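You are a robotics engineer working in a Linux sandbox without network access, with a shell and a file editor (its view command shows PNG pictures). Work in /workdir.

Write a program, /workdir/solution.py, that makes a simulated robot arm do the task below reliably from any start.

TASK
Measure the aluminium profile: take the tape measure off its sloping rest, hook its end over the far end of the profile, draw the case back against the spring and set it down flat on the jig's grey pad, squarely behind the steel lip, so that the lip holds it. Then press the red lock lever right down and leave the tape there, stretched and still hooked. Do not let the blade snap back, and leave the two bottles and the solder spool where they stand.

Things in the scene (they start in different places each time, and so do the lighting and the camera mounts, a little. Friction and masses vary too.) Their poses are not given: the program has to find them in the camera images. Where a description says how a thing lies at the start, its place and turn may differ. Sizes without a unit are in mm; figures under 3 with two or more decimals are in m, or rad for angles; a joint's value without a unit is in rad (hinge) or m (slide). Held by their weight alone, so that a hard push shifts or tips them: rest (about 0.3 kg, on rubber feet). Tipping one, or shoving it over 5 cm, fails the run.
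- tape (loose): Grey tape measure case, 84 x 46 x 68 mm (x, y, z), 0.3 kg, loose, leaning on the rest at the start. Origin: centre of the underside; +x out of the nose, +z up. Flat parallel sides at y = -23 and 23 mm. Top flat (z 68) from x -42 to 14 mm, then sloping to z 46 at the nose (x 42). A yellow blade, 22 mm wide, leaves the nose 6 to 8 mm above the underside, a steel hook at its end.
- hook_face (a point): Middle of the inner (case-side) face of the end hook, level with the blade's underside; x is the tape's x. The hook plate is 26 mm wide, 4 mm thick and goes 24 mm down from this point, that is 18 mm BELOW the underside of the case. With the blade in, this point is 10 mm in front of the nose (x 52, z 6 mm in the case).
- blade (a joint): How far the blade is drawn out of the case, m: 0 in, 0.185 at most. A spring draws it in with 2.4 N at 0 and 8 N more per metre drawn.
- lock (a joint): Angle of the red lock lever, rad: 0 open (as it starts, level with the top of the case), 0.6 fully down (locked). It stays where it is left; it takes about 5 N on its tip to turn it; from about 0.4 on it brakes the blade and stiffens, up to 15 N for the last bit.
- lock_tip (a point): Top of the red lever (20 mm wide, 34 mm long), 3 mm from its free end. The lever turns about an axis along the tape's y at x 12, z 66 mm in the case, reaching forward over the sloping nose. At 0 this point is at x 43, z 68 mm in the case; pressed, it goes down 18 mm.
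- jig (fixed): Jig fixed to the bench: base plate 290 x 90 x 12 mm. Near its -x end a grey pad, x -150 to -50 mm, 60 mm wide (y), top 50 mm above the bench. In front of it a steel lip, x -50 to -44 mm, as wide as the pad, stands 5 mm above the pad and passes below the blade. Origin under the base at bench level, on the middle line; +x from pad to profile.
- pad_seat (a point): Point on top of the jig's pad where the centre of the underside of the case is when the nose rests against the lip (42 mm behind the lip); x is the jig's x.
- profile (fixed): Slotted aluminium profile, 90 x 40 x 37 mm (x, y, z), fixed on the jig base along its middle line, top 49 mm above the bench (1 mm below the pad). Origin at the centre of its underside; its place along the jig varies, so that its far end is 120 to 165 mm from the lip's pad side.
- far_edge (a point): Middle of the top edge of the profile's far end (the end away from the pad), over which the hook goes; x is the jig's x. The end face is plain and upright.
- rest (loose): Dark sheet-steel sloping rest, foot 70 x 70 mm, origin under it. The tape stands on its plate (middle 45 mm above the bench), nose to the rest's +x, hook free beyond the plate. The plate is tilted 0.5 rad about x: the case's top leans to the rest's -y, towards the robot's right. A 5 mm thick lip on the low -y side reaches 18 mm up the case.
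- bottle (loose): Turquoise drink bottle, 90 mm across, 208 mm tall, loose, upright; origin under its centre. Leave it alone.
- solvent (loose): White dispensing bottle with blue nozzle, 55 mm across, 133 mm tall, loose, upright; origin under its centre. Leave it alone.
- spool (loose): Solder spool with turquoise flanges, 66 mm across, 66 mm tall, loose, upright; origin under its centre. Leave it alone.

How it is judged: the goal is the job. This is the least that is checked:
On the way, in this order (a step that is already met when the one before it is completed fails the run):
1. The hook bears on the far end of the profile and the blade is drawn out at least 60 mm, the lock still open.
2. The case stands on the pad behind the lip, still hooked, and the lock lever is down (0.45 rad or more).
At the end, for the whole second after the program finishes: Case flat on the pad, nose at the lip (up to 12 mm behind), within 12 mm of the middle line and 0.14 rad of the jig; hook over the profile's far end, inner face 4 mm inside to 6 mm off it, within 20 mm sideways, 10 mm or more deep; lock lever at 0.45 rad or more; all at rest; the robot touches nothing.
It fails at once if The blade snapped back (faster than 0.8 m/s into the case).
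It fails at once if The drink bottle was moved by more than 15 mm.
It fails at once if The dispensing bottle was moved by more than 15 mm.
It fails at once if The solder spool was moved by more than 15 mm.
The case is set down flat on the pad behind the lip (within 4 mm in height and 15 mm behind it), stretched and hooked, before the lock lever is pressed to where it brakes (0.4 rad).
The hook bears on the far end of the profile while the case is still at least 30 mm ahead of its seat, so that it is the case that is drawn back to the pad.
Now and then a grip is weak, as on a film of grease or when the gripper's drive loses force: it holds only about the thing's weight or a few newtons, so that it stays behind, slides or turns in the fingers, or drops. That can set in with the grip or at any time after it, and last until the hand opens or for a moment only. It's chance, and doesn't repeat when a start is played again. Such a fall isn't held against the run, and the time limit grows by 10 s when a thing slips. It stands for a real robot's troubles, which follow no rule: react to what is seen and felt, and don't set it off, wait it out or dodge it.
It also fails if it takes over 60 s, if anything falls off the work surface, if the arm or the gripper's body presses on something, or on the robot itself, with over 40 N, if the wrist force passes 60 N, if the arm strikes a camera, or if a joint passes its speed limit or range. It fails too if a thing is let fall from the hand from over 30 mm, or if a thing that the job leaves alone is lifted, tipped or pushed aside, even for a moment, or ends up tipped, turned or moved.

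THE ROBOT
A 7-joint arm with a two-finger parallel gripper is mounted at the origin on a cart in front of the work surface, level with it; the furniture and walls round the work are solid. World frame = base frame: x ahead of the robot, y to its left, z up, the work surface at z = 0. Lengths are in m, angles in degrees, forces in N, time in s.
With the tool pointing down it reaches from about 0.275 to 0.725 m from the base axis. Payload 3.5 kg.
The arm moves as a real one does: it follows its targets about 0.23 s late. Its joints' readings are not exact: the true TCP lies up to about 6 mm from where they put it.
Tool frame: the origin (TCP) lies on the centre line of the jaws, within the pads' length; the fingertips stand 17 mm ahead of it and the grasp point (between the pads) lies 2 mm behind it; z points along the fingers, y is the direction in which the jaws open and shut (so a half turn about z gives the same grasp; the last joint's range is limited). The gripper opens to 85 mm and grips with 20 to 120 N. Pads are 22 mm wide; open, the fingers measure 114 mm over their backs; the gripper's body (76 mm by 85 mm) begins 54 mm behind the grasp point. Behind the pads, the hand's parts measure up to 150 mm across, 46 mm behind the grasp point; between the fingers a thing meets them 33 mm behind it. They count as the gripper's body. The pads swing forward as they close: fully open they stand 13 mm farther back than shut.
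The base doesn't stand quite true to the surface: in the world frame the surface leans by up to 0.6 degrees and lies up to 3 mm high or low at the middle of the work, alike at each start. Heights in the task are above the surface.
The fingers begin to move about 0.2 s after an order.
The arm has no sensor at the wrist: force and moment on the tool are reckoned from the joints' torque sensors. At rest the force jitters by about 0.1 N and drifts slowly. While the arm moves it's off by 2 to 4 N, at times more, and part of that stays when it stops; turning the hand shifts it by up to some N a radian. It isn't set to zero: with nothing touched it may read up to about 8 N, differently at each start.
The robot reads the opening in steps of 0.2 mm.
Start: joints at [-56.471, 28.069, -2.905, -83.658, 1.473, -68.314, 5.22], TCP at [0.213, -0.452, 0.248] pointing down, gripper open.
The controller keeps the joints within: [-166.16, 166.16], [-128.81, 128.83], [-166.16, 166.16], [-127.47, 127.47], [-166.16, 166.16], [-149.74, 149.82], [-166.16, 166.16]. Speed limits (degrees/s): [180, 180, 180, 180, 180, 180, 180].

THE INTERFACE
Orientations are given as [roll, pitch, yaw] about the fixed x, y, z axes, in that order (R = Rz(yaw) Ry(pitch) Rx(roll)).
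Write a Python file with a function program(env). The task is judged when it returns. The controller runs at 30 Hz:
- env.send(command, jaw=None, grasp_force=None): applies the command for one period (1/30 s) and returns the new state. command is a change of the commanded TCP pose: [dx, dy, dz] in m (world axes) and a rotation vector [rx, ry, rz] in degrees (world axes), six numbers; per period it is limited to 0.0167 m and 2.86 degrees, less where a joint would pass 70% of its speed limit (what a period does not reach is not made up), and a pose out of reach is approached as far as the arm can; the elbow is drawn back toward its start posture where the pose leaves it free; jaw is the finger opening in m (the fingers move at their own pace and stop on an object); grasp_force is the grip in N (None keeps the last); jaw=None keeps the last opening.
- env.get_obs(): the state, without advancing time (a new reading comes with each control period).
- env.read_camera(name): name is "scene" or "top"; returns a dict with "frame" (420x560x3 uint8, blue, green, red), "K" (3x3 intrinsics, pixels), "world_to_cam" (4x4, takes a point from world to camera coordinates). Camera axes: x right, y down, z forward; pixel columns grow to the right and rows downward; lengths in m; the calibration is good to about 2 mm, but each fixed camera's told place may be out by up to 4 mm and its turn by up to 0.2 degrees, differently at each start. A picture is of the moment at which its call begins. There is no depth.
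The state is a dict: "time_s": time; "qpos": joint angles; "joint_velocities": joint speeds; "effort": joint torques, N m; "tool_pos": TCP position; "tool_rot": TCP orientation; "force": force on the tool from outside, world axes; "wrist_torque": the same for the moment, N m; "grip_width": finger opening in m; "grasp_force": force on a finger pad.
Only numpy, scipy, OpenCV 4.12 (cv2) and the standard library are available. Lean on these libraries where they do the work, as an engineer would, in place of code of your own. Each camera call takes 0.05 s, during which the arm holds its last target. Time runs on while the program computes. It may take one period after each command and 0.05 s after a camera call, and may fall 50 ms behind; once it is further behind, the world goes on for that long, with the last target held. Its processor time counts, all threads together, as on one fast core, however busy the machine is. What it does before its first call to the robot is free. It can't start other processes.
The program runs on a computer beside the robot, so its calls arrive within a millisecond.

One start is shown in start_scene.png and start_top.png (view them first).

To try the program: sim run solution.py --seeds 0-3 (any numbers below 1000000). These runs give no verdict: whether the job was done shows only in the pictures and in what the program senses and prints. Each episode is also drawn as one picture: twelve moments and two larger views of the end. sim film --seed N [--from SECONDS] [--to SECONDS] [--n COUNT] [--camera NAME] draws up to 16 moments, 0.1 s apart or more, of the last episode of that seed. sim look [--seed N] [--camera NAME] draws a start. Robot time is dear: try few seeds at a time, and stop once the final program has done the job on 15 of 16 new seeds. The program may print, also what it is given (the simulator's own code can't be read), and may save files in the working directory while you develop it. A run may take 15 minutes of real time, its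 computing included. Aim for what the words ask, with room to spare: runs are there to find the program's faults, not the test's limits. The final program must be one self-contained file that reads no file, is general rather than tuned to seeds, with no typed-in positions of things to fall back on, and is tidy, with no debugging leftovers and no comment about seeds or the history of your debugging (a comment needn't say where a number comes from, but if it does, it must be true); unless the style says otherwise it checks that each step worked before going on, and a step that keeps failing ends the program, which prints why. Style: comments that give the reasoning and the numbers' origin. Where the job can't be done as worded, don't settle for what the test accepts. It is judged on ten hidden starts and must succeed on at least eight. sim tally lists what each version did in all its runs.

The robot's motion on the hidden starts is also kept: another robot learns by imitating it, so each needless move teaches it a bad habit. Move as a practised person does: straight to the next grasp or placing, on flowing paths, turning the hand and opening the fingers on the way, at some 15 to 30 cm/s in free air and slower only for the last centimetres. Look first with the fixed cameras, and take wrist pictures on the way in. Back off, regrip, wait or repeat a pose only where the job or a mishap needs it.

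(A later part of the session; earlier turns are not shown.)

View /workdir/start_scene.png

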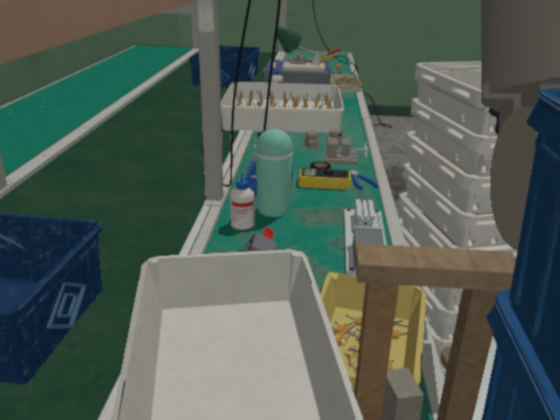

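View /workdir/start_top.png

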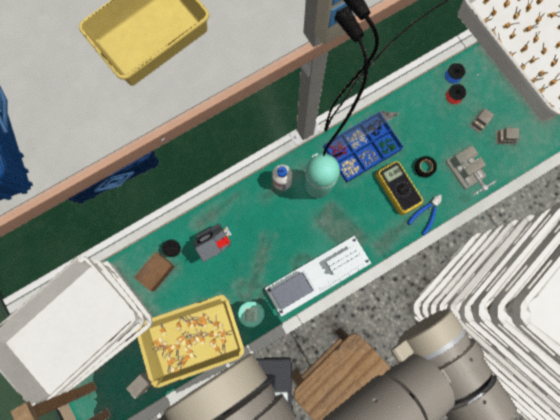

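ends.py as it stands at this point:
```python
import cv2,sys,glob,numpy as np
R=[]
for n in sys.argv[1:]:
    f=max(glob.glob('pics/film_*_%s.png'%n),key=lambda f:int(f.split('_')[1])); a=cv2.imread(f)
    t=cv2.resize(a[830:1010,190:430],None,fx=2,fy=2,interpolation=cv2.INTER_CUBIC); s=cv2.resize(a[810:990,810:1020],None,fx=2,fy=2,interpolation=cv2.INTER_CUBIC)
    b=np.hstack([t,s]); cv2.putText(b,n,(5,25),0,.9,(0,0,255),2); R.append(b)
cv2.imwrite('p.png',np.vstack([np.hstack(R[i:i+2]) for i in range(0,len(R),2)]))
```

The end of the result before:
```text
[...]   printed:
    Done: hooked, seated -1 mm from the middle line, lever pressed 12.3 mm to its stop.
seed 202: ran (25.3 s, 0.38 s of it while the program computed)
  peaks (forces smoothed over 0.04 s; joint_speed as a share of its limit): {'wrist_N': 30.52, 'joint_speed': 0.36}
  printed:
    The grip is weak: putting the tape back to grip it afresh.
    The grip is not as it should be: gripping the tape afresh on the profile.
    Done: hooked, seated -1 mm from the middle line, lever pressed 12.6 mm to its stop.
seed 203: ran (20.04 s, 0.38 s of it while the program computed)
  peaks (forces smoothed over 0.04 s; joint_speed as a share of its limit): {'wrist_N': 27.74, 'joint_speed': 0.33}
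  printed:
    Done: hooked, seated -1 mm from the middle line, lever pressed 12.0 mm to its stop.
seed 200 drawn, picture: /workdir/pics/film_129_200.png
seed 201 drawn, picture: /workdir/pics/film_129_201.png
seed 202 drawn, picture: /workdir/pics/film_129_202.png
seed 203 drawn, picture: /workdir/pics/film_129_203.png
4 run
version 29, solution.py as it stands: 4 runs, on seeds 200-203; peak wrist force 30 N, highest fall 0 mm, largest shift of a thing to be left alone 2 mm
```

```bash
cd /workdir && sim run solution.py --seeds 204-207; sim tally | tail -1; python3 ends.py 200 201 202 203 204 205 206 207; sim film --seed 202 --from 3.5 --to 14 --n 16 --camera scene
```

View /workdir/p.png

```text
seed 204: ran (19.86 s, 0.42 s of it while the program computed)
  peaks (forces smoothed over 0.04 s; joint_speed as a share of its limit): {'wrist_N': 25.29, 'joint_speed': 0.35}
  printed:
    Done: hooked, seated -1 mm from the middle line, lever pressed 12.0 mm to its stop.
seed 205: ran (19.57 s, 0.24 s of it while the program computed)
  peaks (forces smoothed over 0.04 s; joint_speed as a share of its limit): {'wrist_N': 30.11, 'joint_speed': 0.44}
  printed:
    Done: hooked, seated -1 mm from the middle line, lever pressed 12.2 mm to its stop.
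seed 206: ran (20.7 s, 0.2 s of it while the program computed)
  peaks (forces smoothed over 0.04 s; joint_speed as a share of its limit): {'wrist_N': 25.46, 'joint_speed': 0.26}
  printed:
    Done: hooked, seated -1 mm from the middle line, lever pressed 12.6 mm to its stop.
seed 207: ran (19.9 s, 0.27 s of it while the program computed)
  peaks (forces smoothed over 0.04 s; joint_speed as a share of its limit): {'wrist_N': 31.17, 'joint_speed': 0.36}
  printed:
    Done: hooked, seated -1 mm from the middle line, lever pressed 12.8 mm to its stop.
seed 204 drawn, picture: /workdir/pics/film_133_204.png
seed 205 drawn, picture: /workdir/pics/film_133_205.png
seed 206 drawn, picture: /workdir/pics/film_133_206.png
seed 207 drawn, picture: /workdir/pics/film_133_207.png
4 run
version 29, solution.py as it stands: 8 runs, on seeds 200-207; peak wrist force 31 N, highest fall 0 mm, largest shift of a thing to be left alone 2 mm
picture: /workdir/pics/part_6_202.png
```

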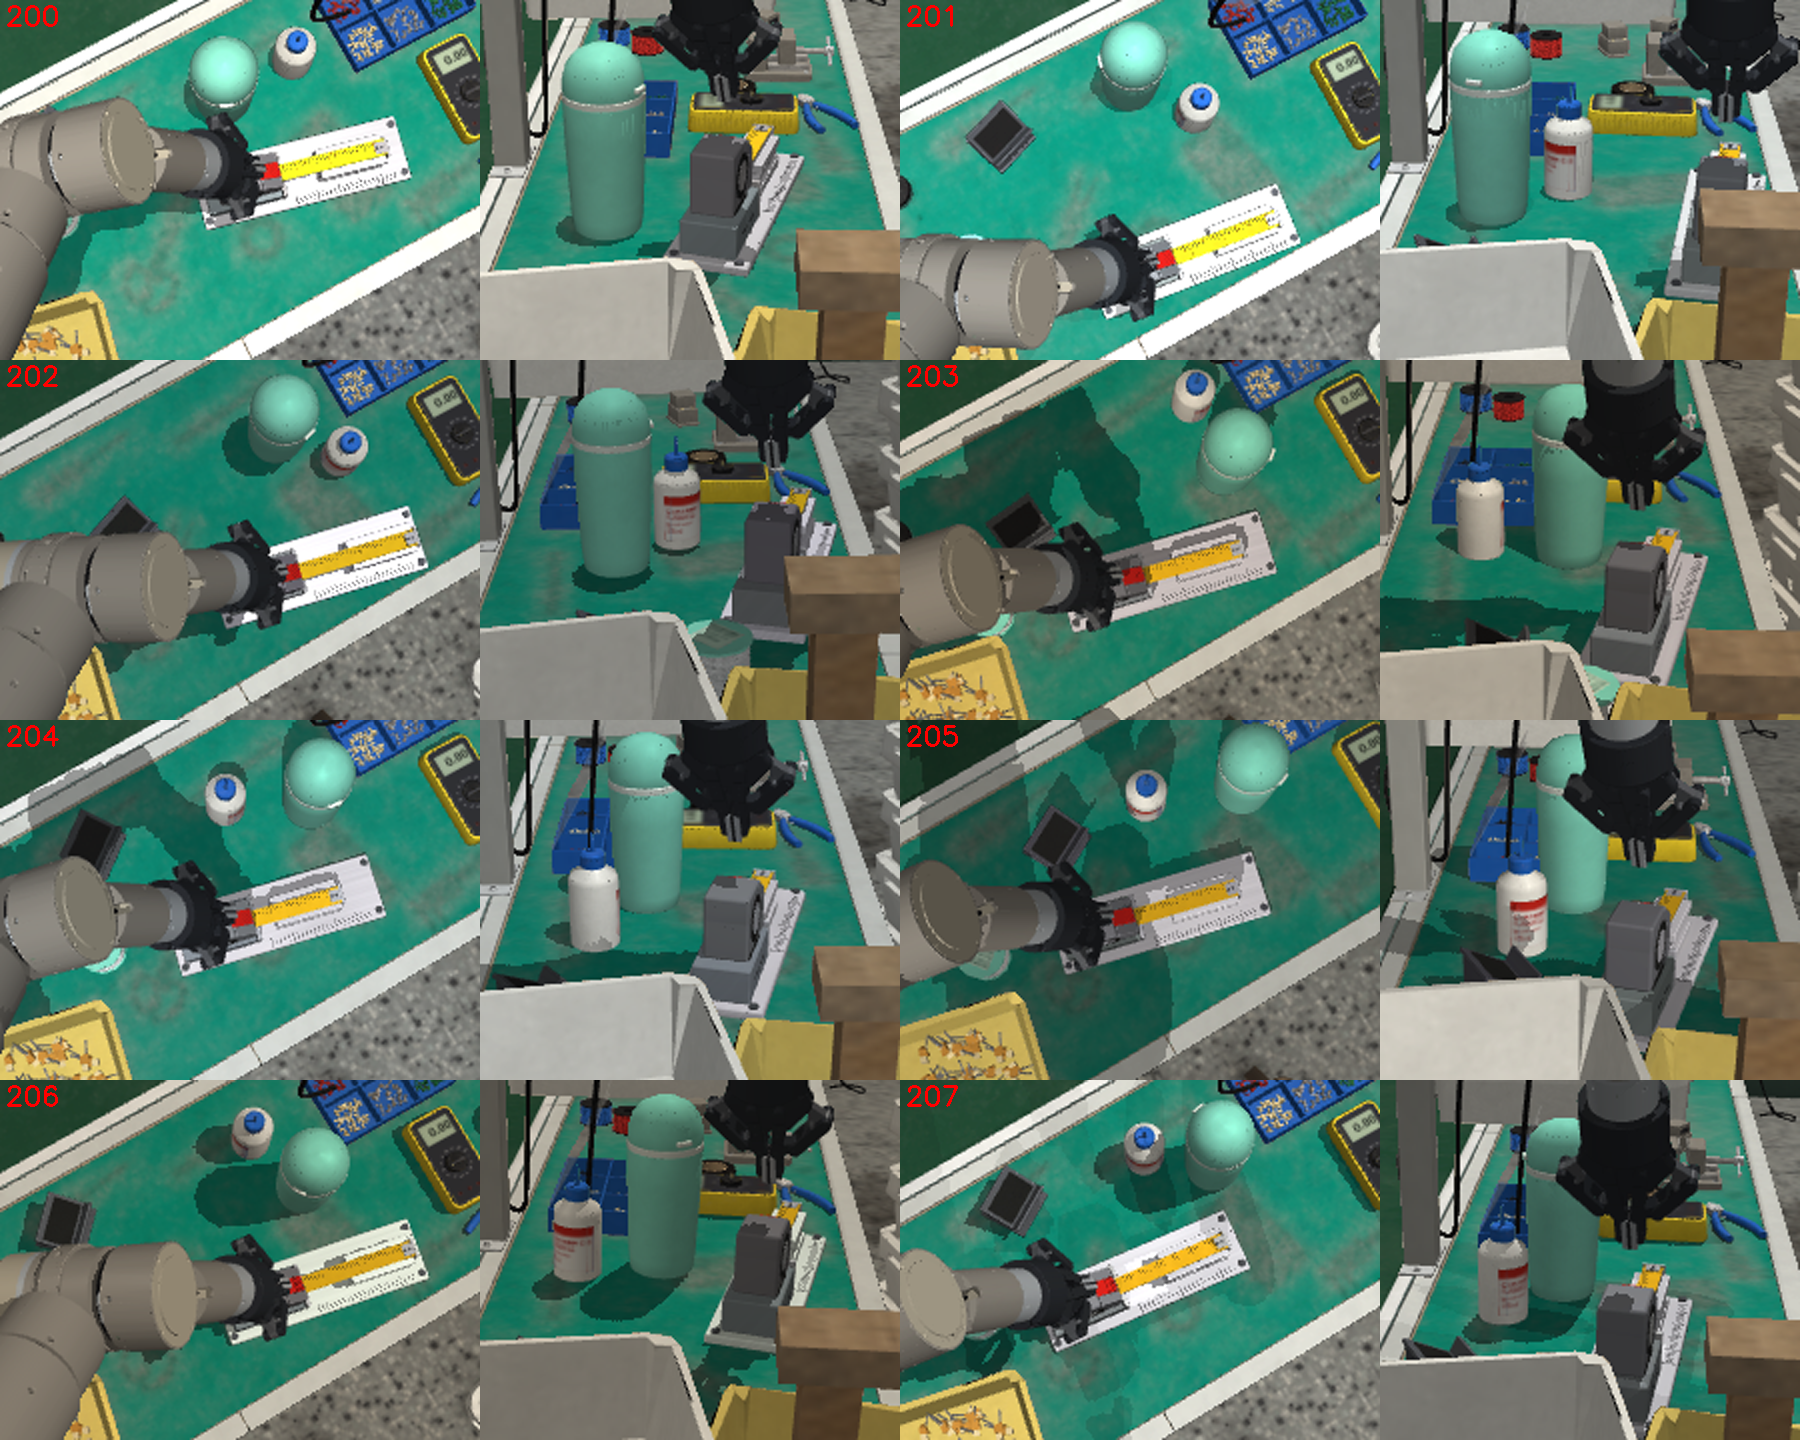

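```bash
cd /workdir && sim run solution.py --seeds 208-211 | grep -v drawn; sim tally | tail -1
```

```text
seed 208: ran (21.86 s, 0.23 s of it while the program computed)
  peaks (forces smoothed over 0.04 s; joint_speed as a share of its limit): {'wrist_N': 35.45, 'joint_speed': 0.39}
  printed:
    The grip is weak: putting the tape back to grip it afresh.
    Done: hooked, seated -1 mm from the middle line, lever pressed 12.0 mm to its stop.
seed 209: ran (19.57 s, 0.41 s of it while the program computed)
  peaks (forces smoothed over 0.04 s; joint_speed as a share of its limit): {'wrist_N': 28.51, 'joint_speed': 0.41}
  printed:
    Done: hooked, seated -1 mm from the middle line, lever pressed 12.2 mm to its stop.
seed 210: ran (19.87 s, 0.63 s of it while the program computed)
  peaks (forces smoothed over 0.04 s; joint_speed as a share of its limit): {'wrist_N': 25.21, 'joint_speed': 0.37}
  printed:
    Done: hooked, seated -1 mm from the middle line, lever pressed 11.9 mm to its stop.
seed 211: ran (19.85 s, 0.22 s of it while the program computed)
  peaks (forces smoothed over 0.04 s; joint_speed as a share of its limit): {'wrist_N': 34.19, 'joint_speed': 0.54}
  printed:
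    Done: hooked, seated -2 mm from the middle line, lever pressed 12.0 mm to its stop.
4 run
version 29, solution.py as it stands: 12 runs, on seeds 200-211; peak wrist force 36 N, highest fall 0 mm, largest shift of a thing to be left alone 3 mm
```

```bash
cd /workdir && sim run solution.py --seeds 212-215 | grep -v drawn; sim tally | tail -14; python3 ends.py 208 209 210 211 212 213 214 215
```

View /workdir/p.png

```text
seed 212: ran (19.53 s, 0.27 s of it while the program computed)
  peaks (forces smoothed over 0.04 s; joint_speed as a share of its limit): {'wrist_N': 29.24, 'joint_speed': 0.43}
  printed:
    Done: hooked, seated -2 mm from the middle line, lever pressed 12.9 mm to its stop.
seed 213: ran (20.33 s, 0.2 s of it while the program computed)
  peaks (forces smoothed over 0.04 s; joint_speed as a share of its limit): {'wrist_N': 31.18, 'joint_speed': 0.34}
  printed:
    Done: hooked, seated -1 mm from the middle line, lever pressed 12.9 mm to its stop.
seed 214: ran (20.29 s, 0.36 s of it while the program computed)
  peaks (forces smoothed over 0.04 s; joint_speed as a share of its limit): {'wrist_N': 27.28, 'joint_speed': 0.2}
  printed:
    Done: hooked, seated -1 mm from the middle line, lever pressed 13.1 mm to its stop.
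seed 215: ran (20.24 s, 0.28 s of it while the program computed)
  peaks (forces smoothed over 0.04 s; joint_speed as a share of its limit): {'wrist_N': 26.48, 'joint_speed': 0.3}
  printed:
    Done: hooked, seated -1 mm from the middle line, lever pressed 13.0 mm to its stop.
4 run
versions 1-17: 62 runs
version 18, dev.py: 1 runs, on seeds 103; peak wrist force 32 N, highest fall 0 mm, largest shift of a thing to be left alone 8 mm
version 19, solution.py: 5 runs, on seeds 103-107; peak wrist force 31 N, highest fall 0 mm, largest shift of a thing to be left alone 8 mm
version 20, dev.py: 1 runs, on seeds 105; peak wrist force 6 N, highest fall 0 mm, largest shift of a thing to be left alone 2 mm
version 21, dev.py: 3 runs, on seeds 105,114-115; peak wrist force 58 N, highest fall 0 mm, largest shift of a thing to be left alone 9 mm
version 22, solution.py: 8 runs, on seeds 108-115; peak wrist force 48 N, highest fall 1 mm, largest shift of a thing to be left alone 10 mm
version 23, grab.py: 30 runs, on seeds 20-49; peak wrist force 0 N, highest fall 0 mm, largest shift of a thing to be left alone 0 mm
version 24, dev.py: 4 runs, on seeds 22,42,114-115; peak wrist force 43 N, highest fall 0 mm, largest shift of a thing to be left alone 6 mm
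version 25, dev.py: 3 runs, on seeds 105,114; peak wrist force 29 N, highest fall 0 mm, largest shift of a thing to be left alone 8 mm
version 26, dev.py: 3 runs, on seeds 47,103,105; peak wrist force 31 N, highest fall 0 mm, largest shift of a thing to be left alone 7 mm
version 27, dev.py: 3 runs, on seeds 9,105,114; peak wrist force 39 N, highest fall 0 mm, largest shift of a thing to be left alone 7 mm
version 28, dev.py: 2 runs, on seeds 105,114; peak wrist force 43 N, highest fall 0 mm, largest shift of a thing to be left alone 6 mm
version 29, solution.py as it stands: 16 runs, on seeds 200-215; peak wrist force 36 N, highest fall 0 mm, largest shift of a thing to be left alone 4 mm
```

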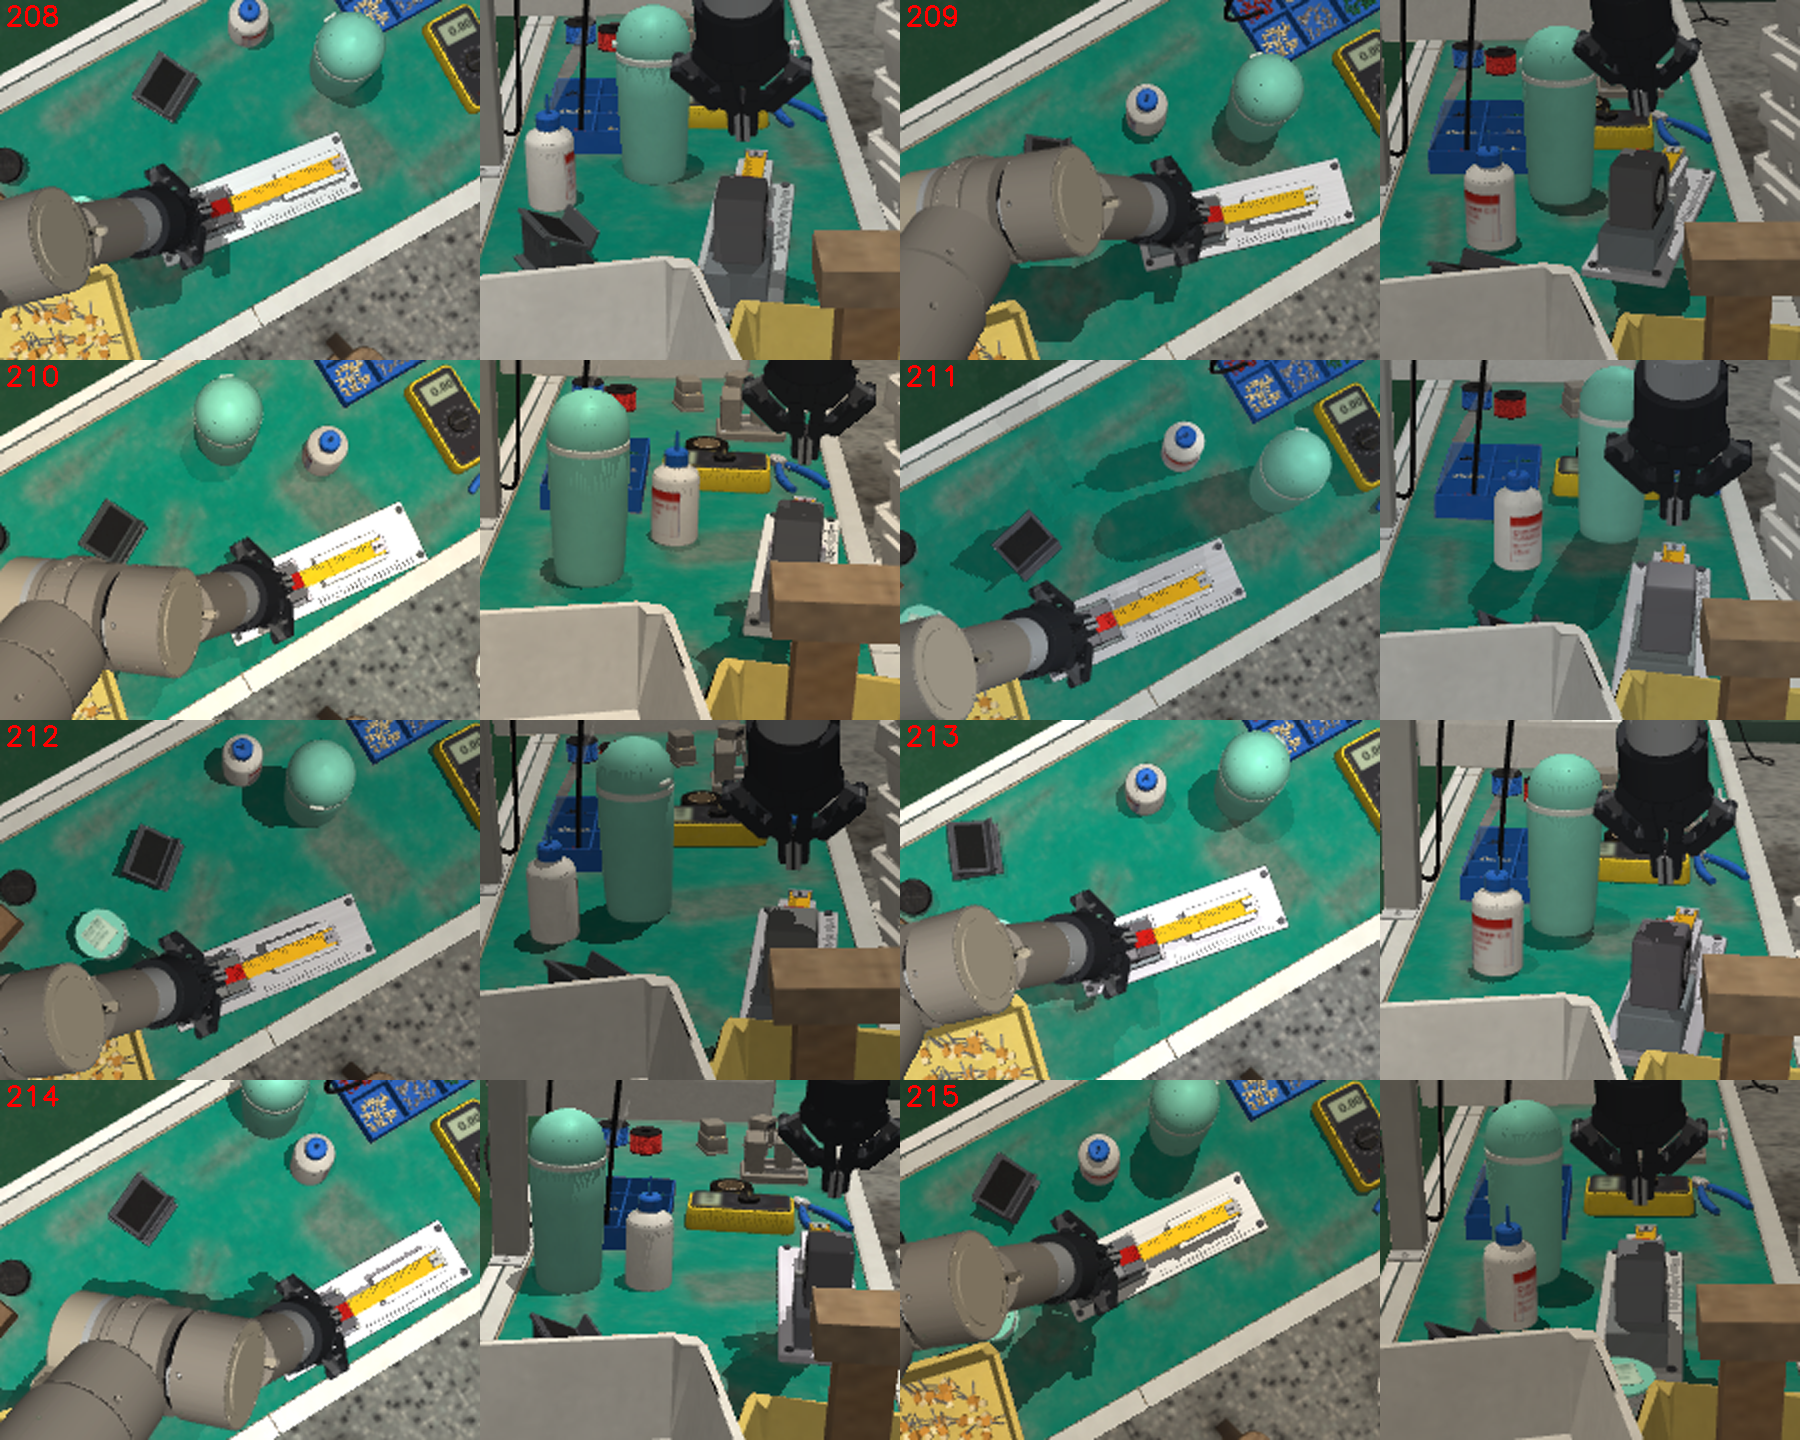

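```bash
cd /workdir && grep -niE "seed|dbg|debug|open\(.*['\"]|pickle|todo" solution.py; grep -n "^import\|^from" solution.py; python3 - <<'E'
import ast,re
s=open('solution.py').read();t=ast.parse(s)
names=[n.id for n in ast.walk(t) if isinstance(n,ast.Name) and isinstance(n.ctx,ast.Store) and n.id.isupper()]+[n.name for n in ast.walk(t) if isinstance(n,ast.FunctionDef)]
print([n for n in set(names) if len(re.findall(r'\b'+n+r'\b',s))<2])
E
sed -n '/^LEAN =/,/^class Job/p;/    def seat/,/    def press/p' solution.py
```

```text
11:from collections import deque, namedtuple
12:from itertools import product
14:import cv2
15:import numpy as np
16:from numpy.linalg import inv, norm
17:from scipy.spatial import ConvexHull
18:from scipy.spatial.transform import Rotation, Slerp
['program']
LEAN = 0.35            # leaning back, the hand leaves the lever and the blade in the top camera's view
OPENING = 80 * MM      # 17 mm on each side of the case, for the errors of camera and arm
RELEASE = 66 * MM      # enough to let go of a case that is known to be between the fingers
CARRY_HEIGHT = 0.1     # of the case's underside: the hook passes 16 mm over the spool, 27 over the lip
OVERSHOOT = 12 * MM    # the hook is let down this far beyond the profile's end
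# The hook reaches only 18 mm below the case: 14 go to its hold and 4 to the case's clearance
# over the profile. From there the case climbs to clear the lip. Its nose points down by more
# than the climb, so the hook sinks another 5 mm or so: a case that sits nose up in the fingers
# would lift the hook off, whereas nose down the blade only comes to rest on the profile.
CLEARANCE, CLIMB, DRAW_PITCH = 4 * MM, 0.05, 0.09
# The case lands nose first, as it is the nose's height that counts. On the profile that also
# shows a grip that is too slippery for the draw: it lets the case turn flat, which takes 2 mm,
# where a sound one gives less than 0.5.
HOOKING_PITCH, LANDING_PITCH, MOST_GIVE = 0.05, 0.03, 1 * MM
LIP_GAP = 8 * MM       # the nose is let down this far behind the lip
TOUCH = 7.0            # N
TRIES = 3
# In front of the case the fingertips meet something firm 11 mm below its top, so the lever is
# pressed 17 mm from its axis, where 11.6 mm of travel turn it all the way. There it takes
# about 18 N to bring it to its stop; the arm's lag adds up to 10 N to the force asked for.
PRESS_X, PRESS_FORCE, PRESS_LEAN = 29 * MM, 24.0, 0.45


class Job:
    def seat(self):
        """Feel down for the pad, then forward for the lip, and let go.

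        The lip is only 5 mm high, no more than the error in height, so the pad comes first.
        The case levels out as it sinks, which keeps the hook at its depth.
        """
        arm = self.arm
        ahead = self.jig[:3, 0]
        for attempt in range(TRIES):
            x, pitch = LIP_X - LIP_GAP - attempt * 4 * MM, LANDING_PITCH + attempt * 0.03
            if attempt:
                print("The lip was not felt: setting the case down farther back and more nose down.")
                arm.move(Leg(self.holding_at(x, self.nose()[2] + MM, DRAW_PITCH), SLOW))
            down, under = (self.holding_at(x, PAD_TOP + h * MM, pitch) for h in (0, -8))
            arm.move(Leg(down, 1.2 * FEEL), Leg(under, FEEL), touch=TOUCH * UP, settle=LAG)
            # A millimetre up, the pad's friction cannot be taken for the lip.
            start = shifted(arm.goal, MM * UP)
            end = shifted(start, (LIP_X + 7 * MM - self.nose()[0]) * ahead)
            at_lip = not arm.move(Leg(start, SLOW), Leg(end, 1.5 * FEEL), touch=-TOUCH * ahead, settle=LAG)
            if not at_lip:  # either it rides on the lip, or a weak grip has given way there
                self.look_in_hand()
            if abs(self.nose()[0] - LIP_X) < (6 if at_lip else 3) * MM:
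                break
        else:
            raise Abort("the case does not come to stand behind the lip")
        x, y, z = self.nose()
        self.tape = self.jig @ pose([LIP_X - NOSE_X, y, PAD_TOP])
        arm.step(self.jig @ pose([x - NOSE_X, y, z - MM]) @ self.grip)  # flat on the pad as the fingers open
        arm.open(RELEASE)

    def lock(self):
        """Press the lever with the rear edge of the shut fingertips, and make sure of the result."""
        arm = self.arm
        # The hand's sideways offset as it held the case puts the shut fingers on its middle.
        side = self.grip[1, 3]

        def fingertip(x, z):
            tool = self.tape @ pose([x, side, z], pitch=-PRESS_LEAN) @ pose(roll=np.pi) @ pose(-FINGERTIP)
            return like(tool, arm.goal)

        over = fingertip(12 * MM, 84 * MM)
        if norm(difference(arm.goal, over)[:3]) < 0.1:  # the fingers shut once their tips have cleared the case
            clear = shifted(arm.goal, (over[2, 3] - arm.goal[2, 3] - 15 * MM) * UP)
            legs = [Leg(clear, BRISK), Leg(over, BRISK, jaw=0.0)]
        else:
            arm.jaw = 0.0
            legs = route(arm.goal, shifted(over, 30 * MM * UP), HOLDING, self.obstacles) + [Leg(over, BRISK)]
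        if not arm.move(*legs, settle=0.2):
            raise Mishap("the hand met something over the tape")
        arm.await_jaw(4 * MM)
        top = self.view("top")
        if not blade_shows(top, self.jig, self.far_end):
            raise Mishap("the tape did not stay behind the lip")
        over_lever = shifted(arm.hand, -side * self.tape[:3, 1])  # as the top camera has it
        x = PRESS_X - fingertip_error(top, like(over_lever, self.tape @ side_grip(LEAN)))
        for _ in range(TRIES):
            arm.move(Leg(fingertip(x, 79 * MM), 2.5 * SLOW), Leg(fingertip(x, 76 * MM), SLOW), touch=3 * UP)
            travel = self.press()
            arm.move(Leg(fingertip(x, 80 * MM), BRISK), Leg(fingertip(0.0, 110 * MM), BRISK), settle=0.1)
            top = self.view("top")
            if not (lever_shows(top, self.tape) and blade_shows(top, self.jig, self.far_end)):
                raise Abort("the tape came off its place under the press")
            if 9 * MM < travel < 18 * MM and not lever_shows(self.view("scene"), self.tape):
                print(f"Done: hooked, seated {self.nose(self.tape)[1] / MM:+.0f} mm from the middle line, "
                      f"lever pressed {travel / MM:.1f} mm to its stop.")
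                return
            # A short travel means the press was too near the lever's axis, a long one too far from it.
            x += 4 * MM if travel < 12 * MM else -4 * MM
        raise Abort("the lock lever does not go down")

    def press(self):
```

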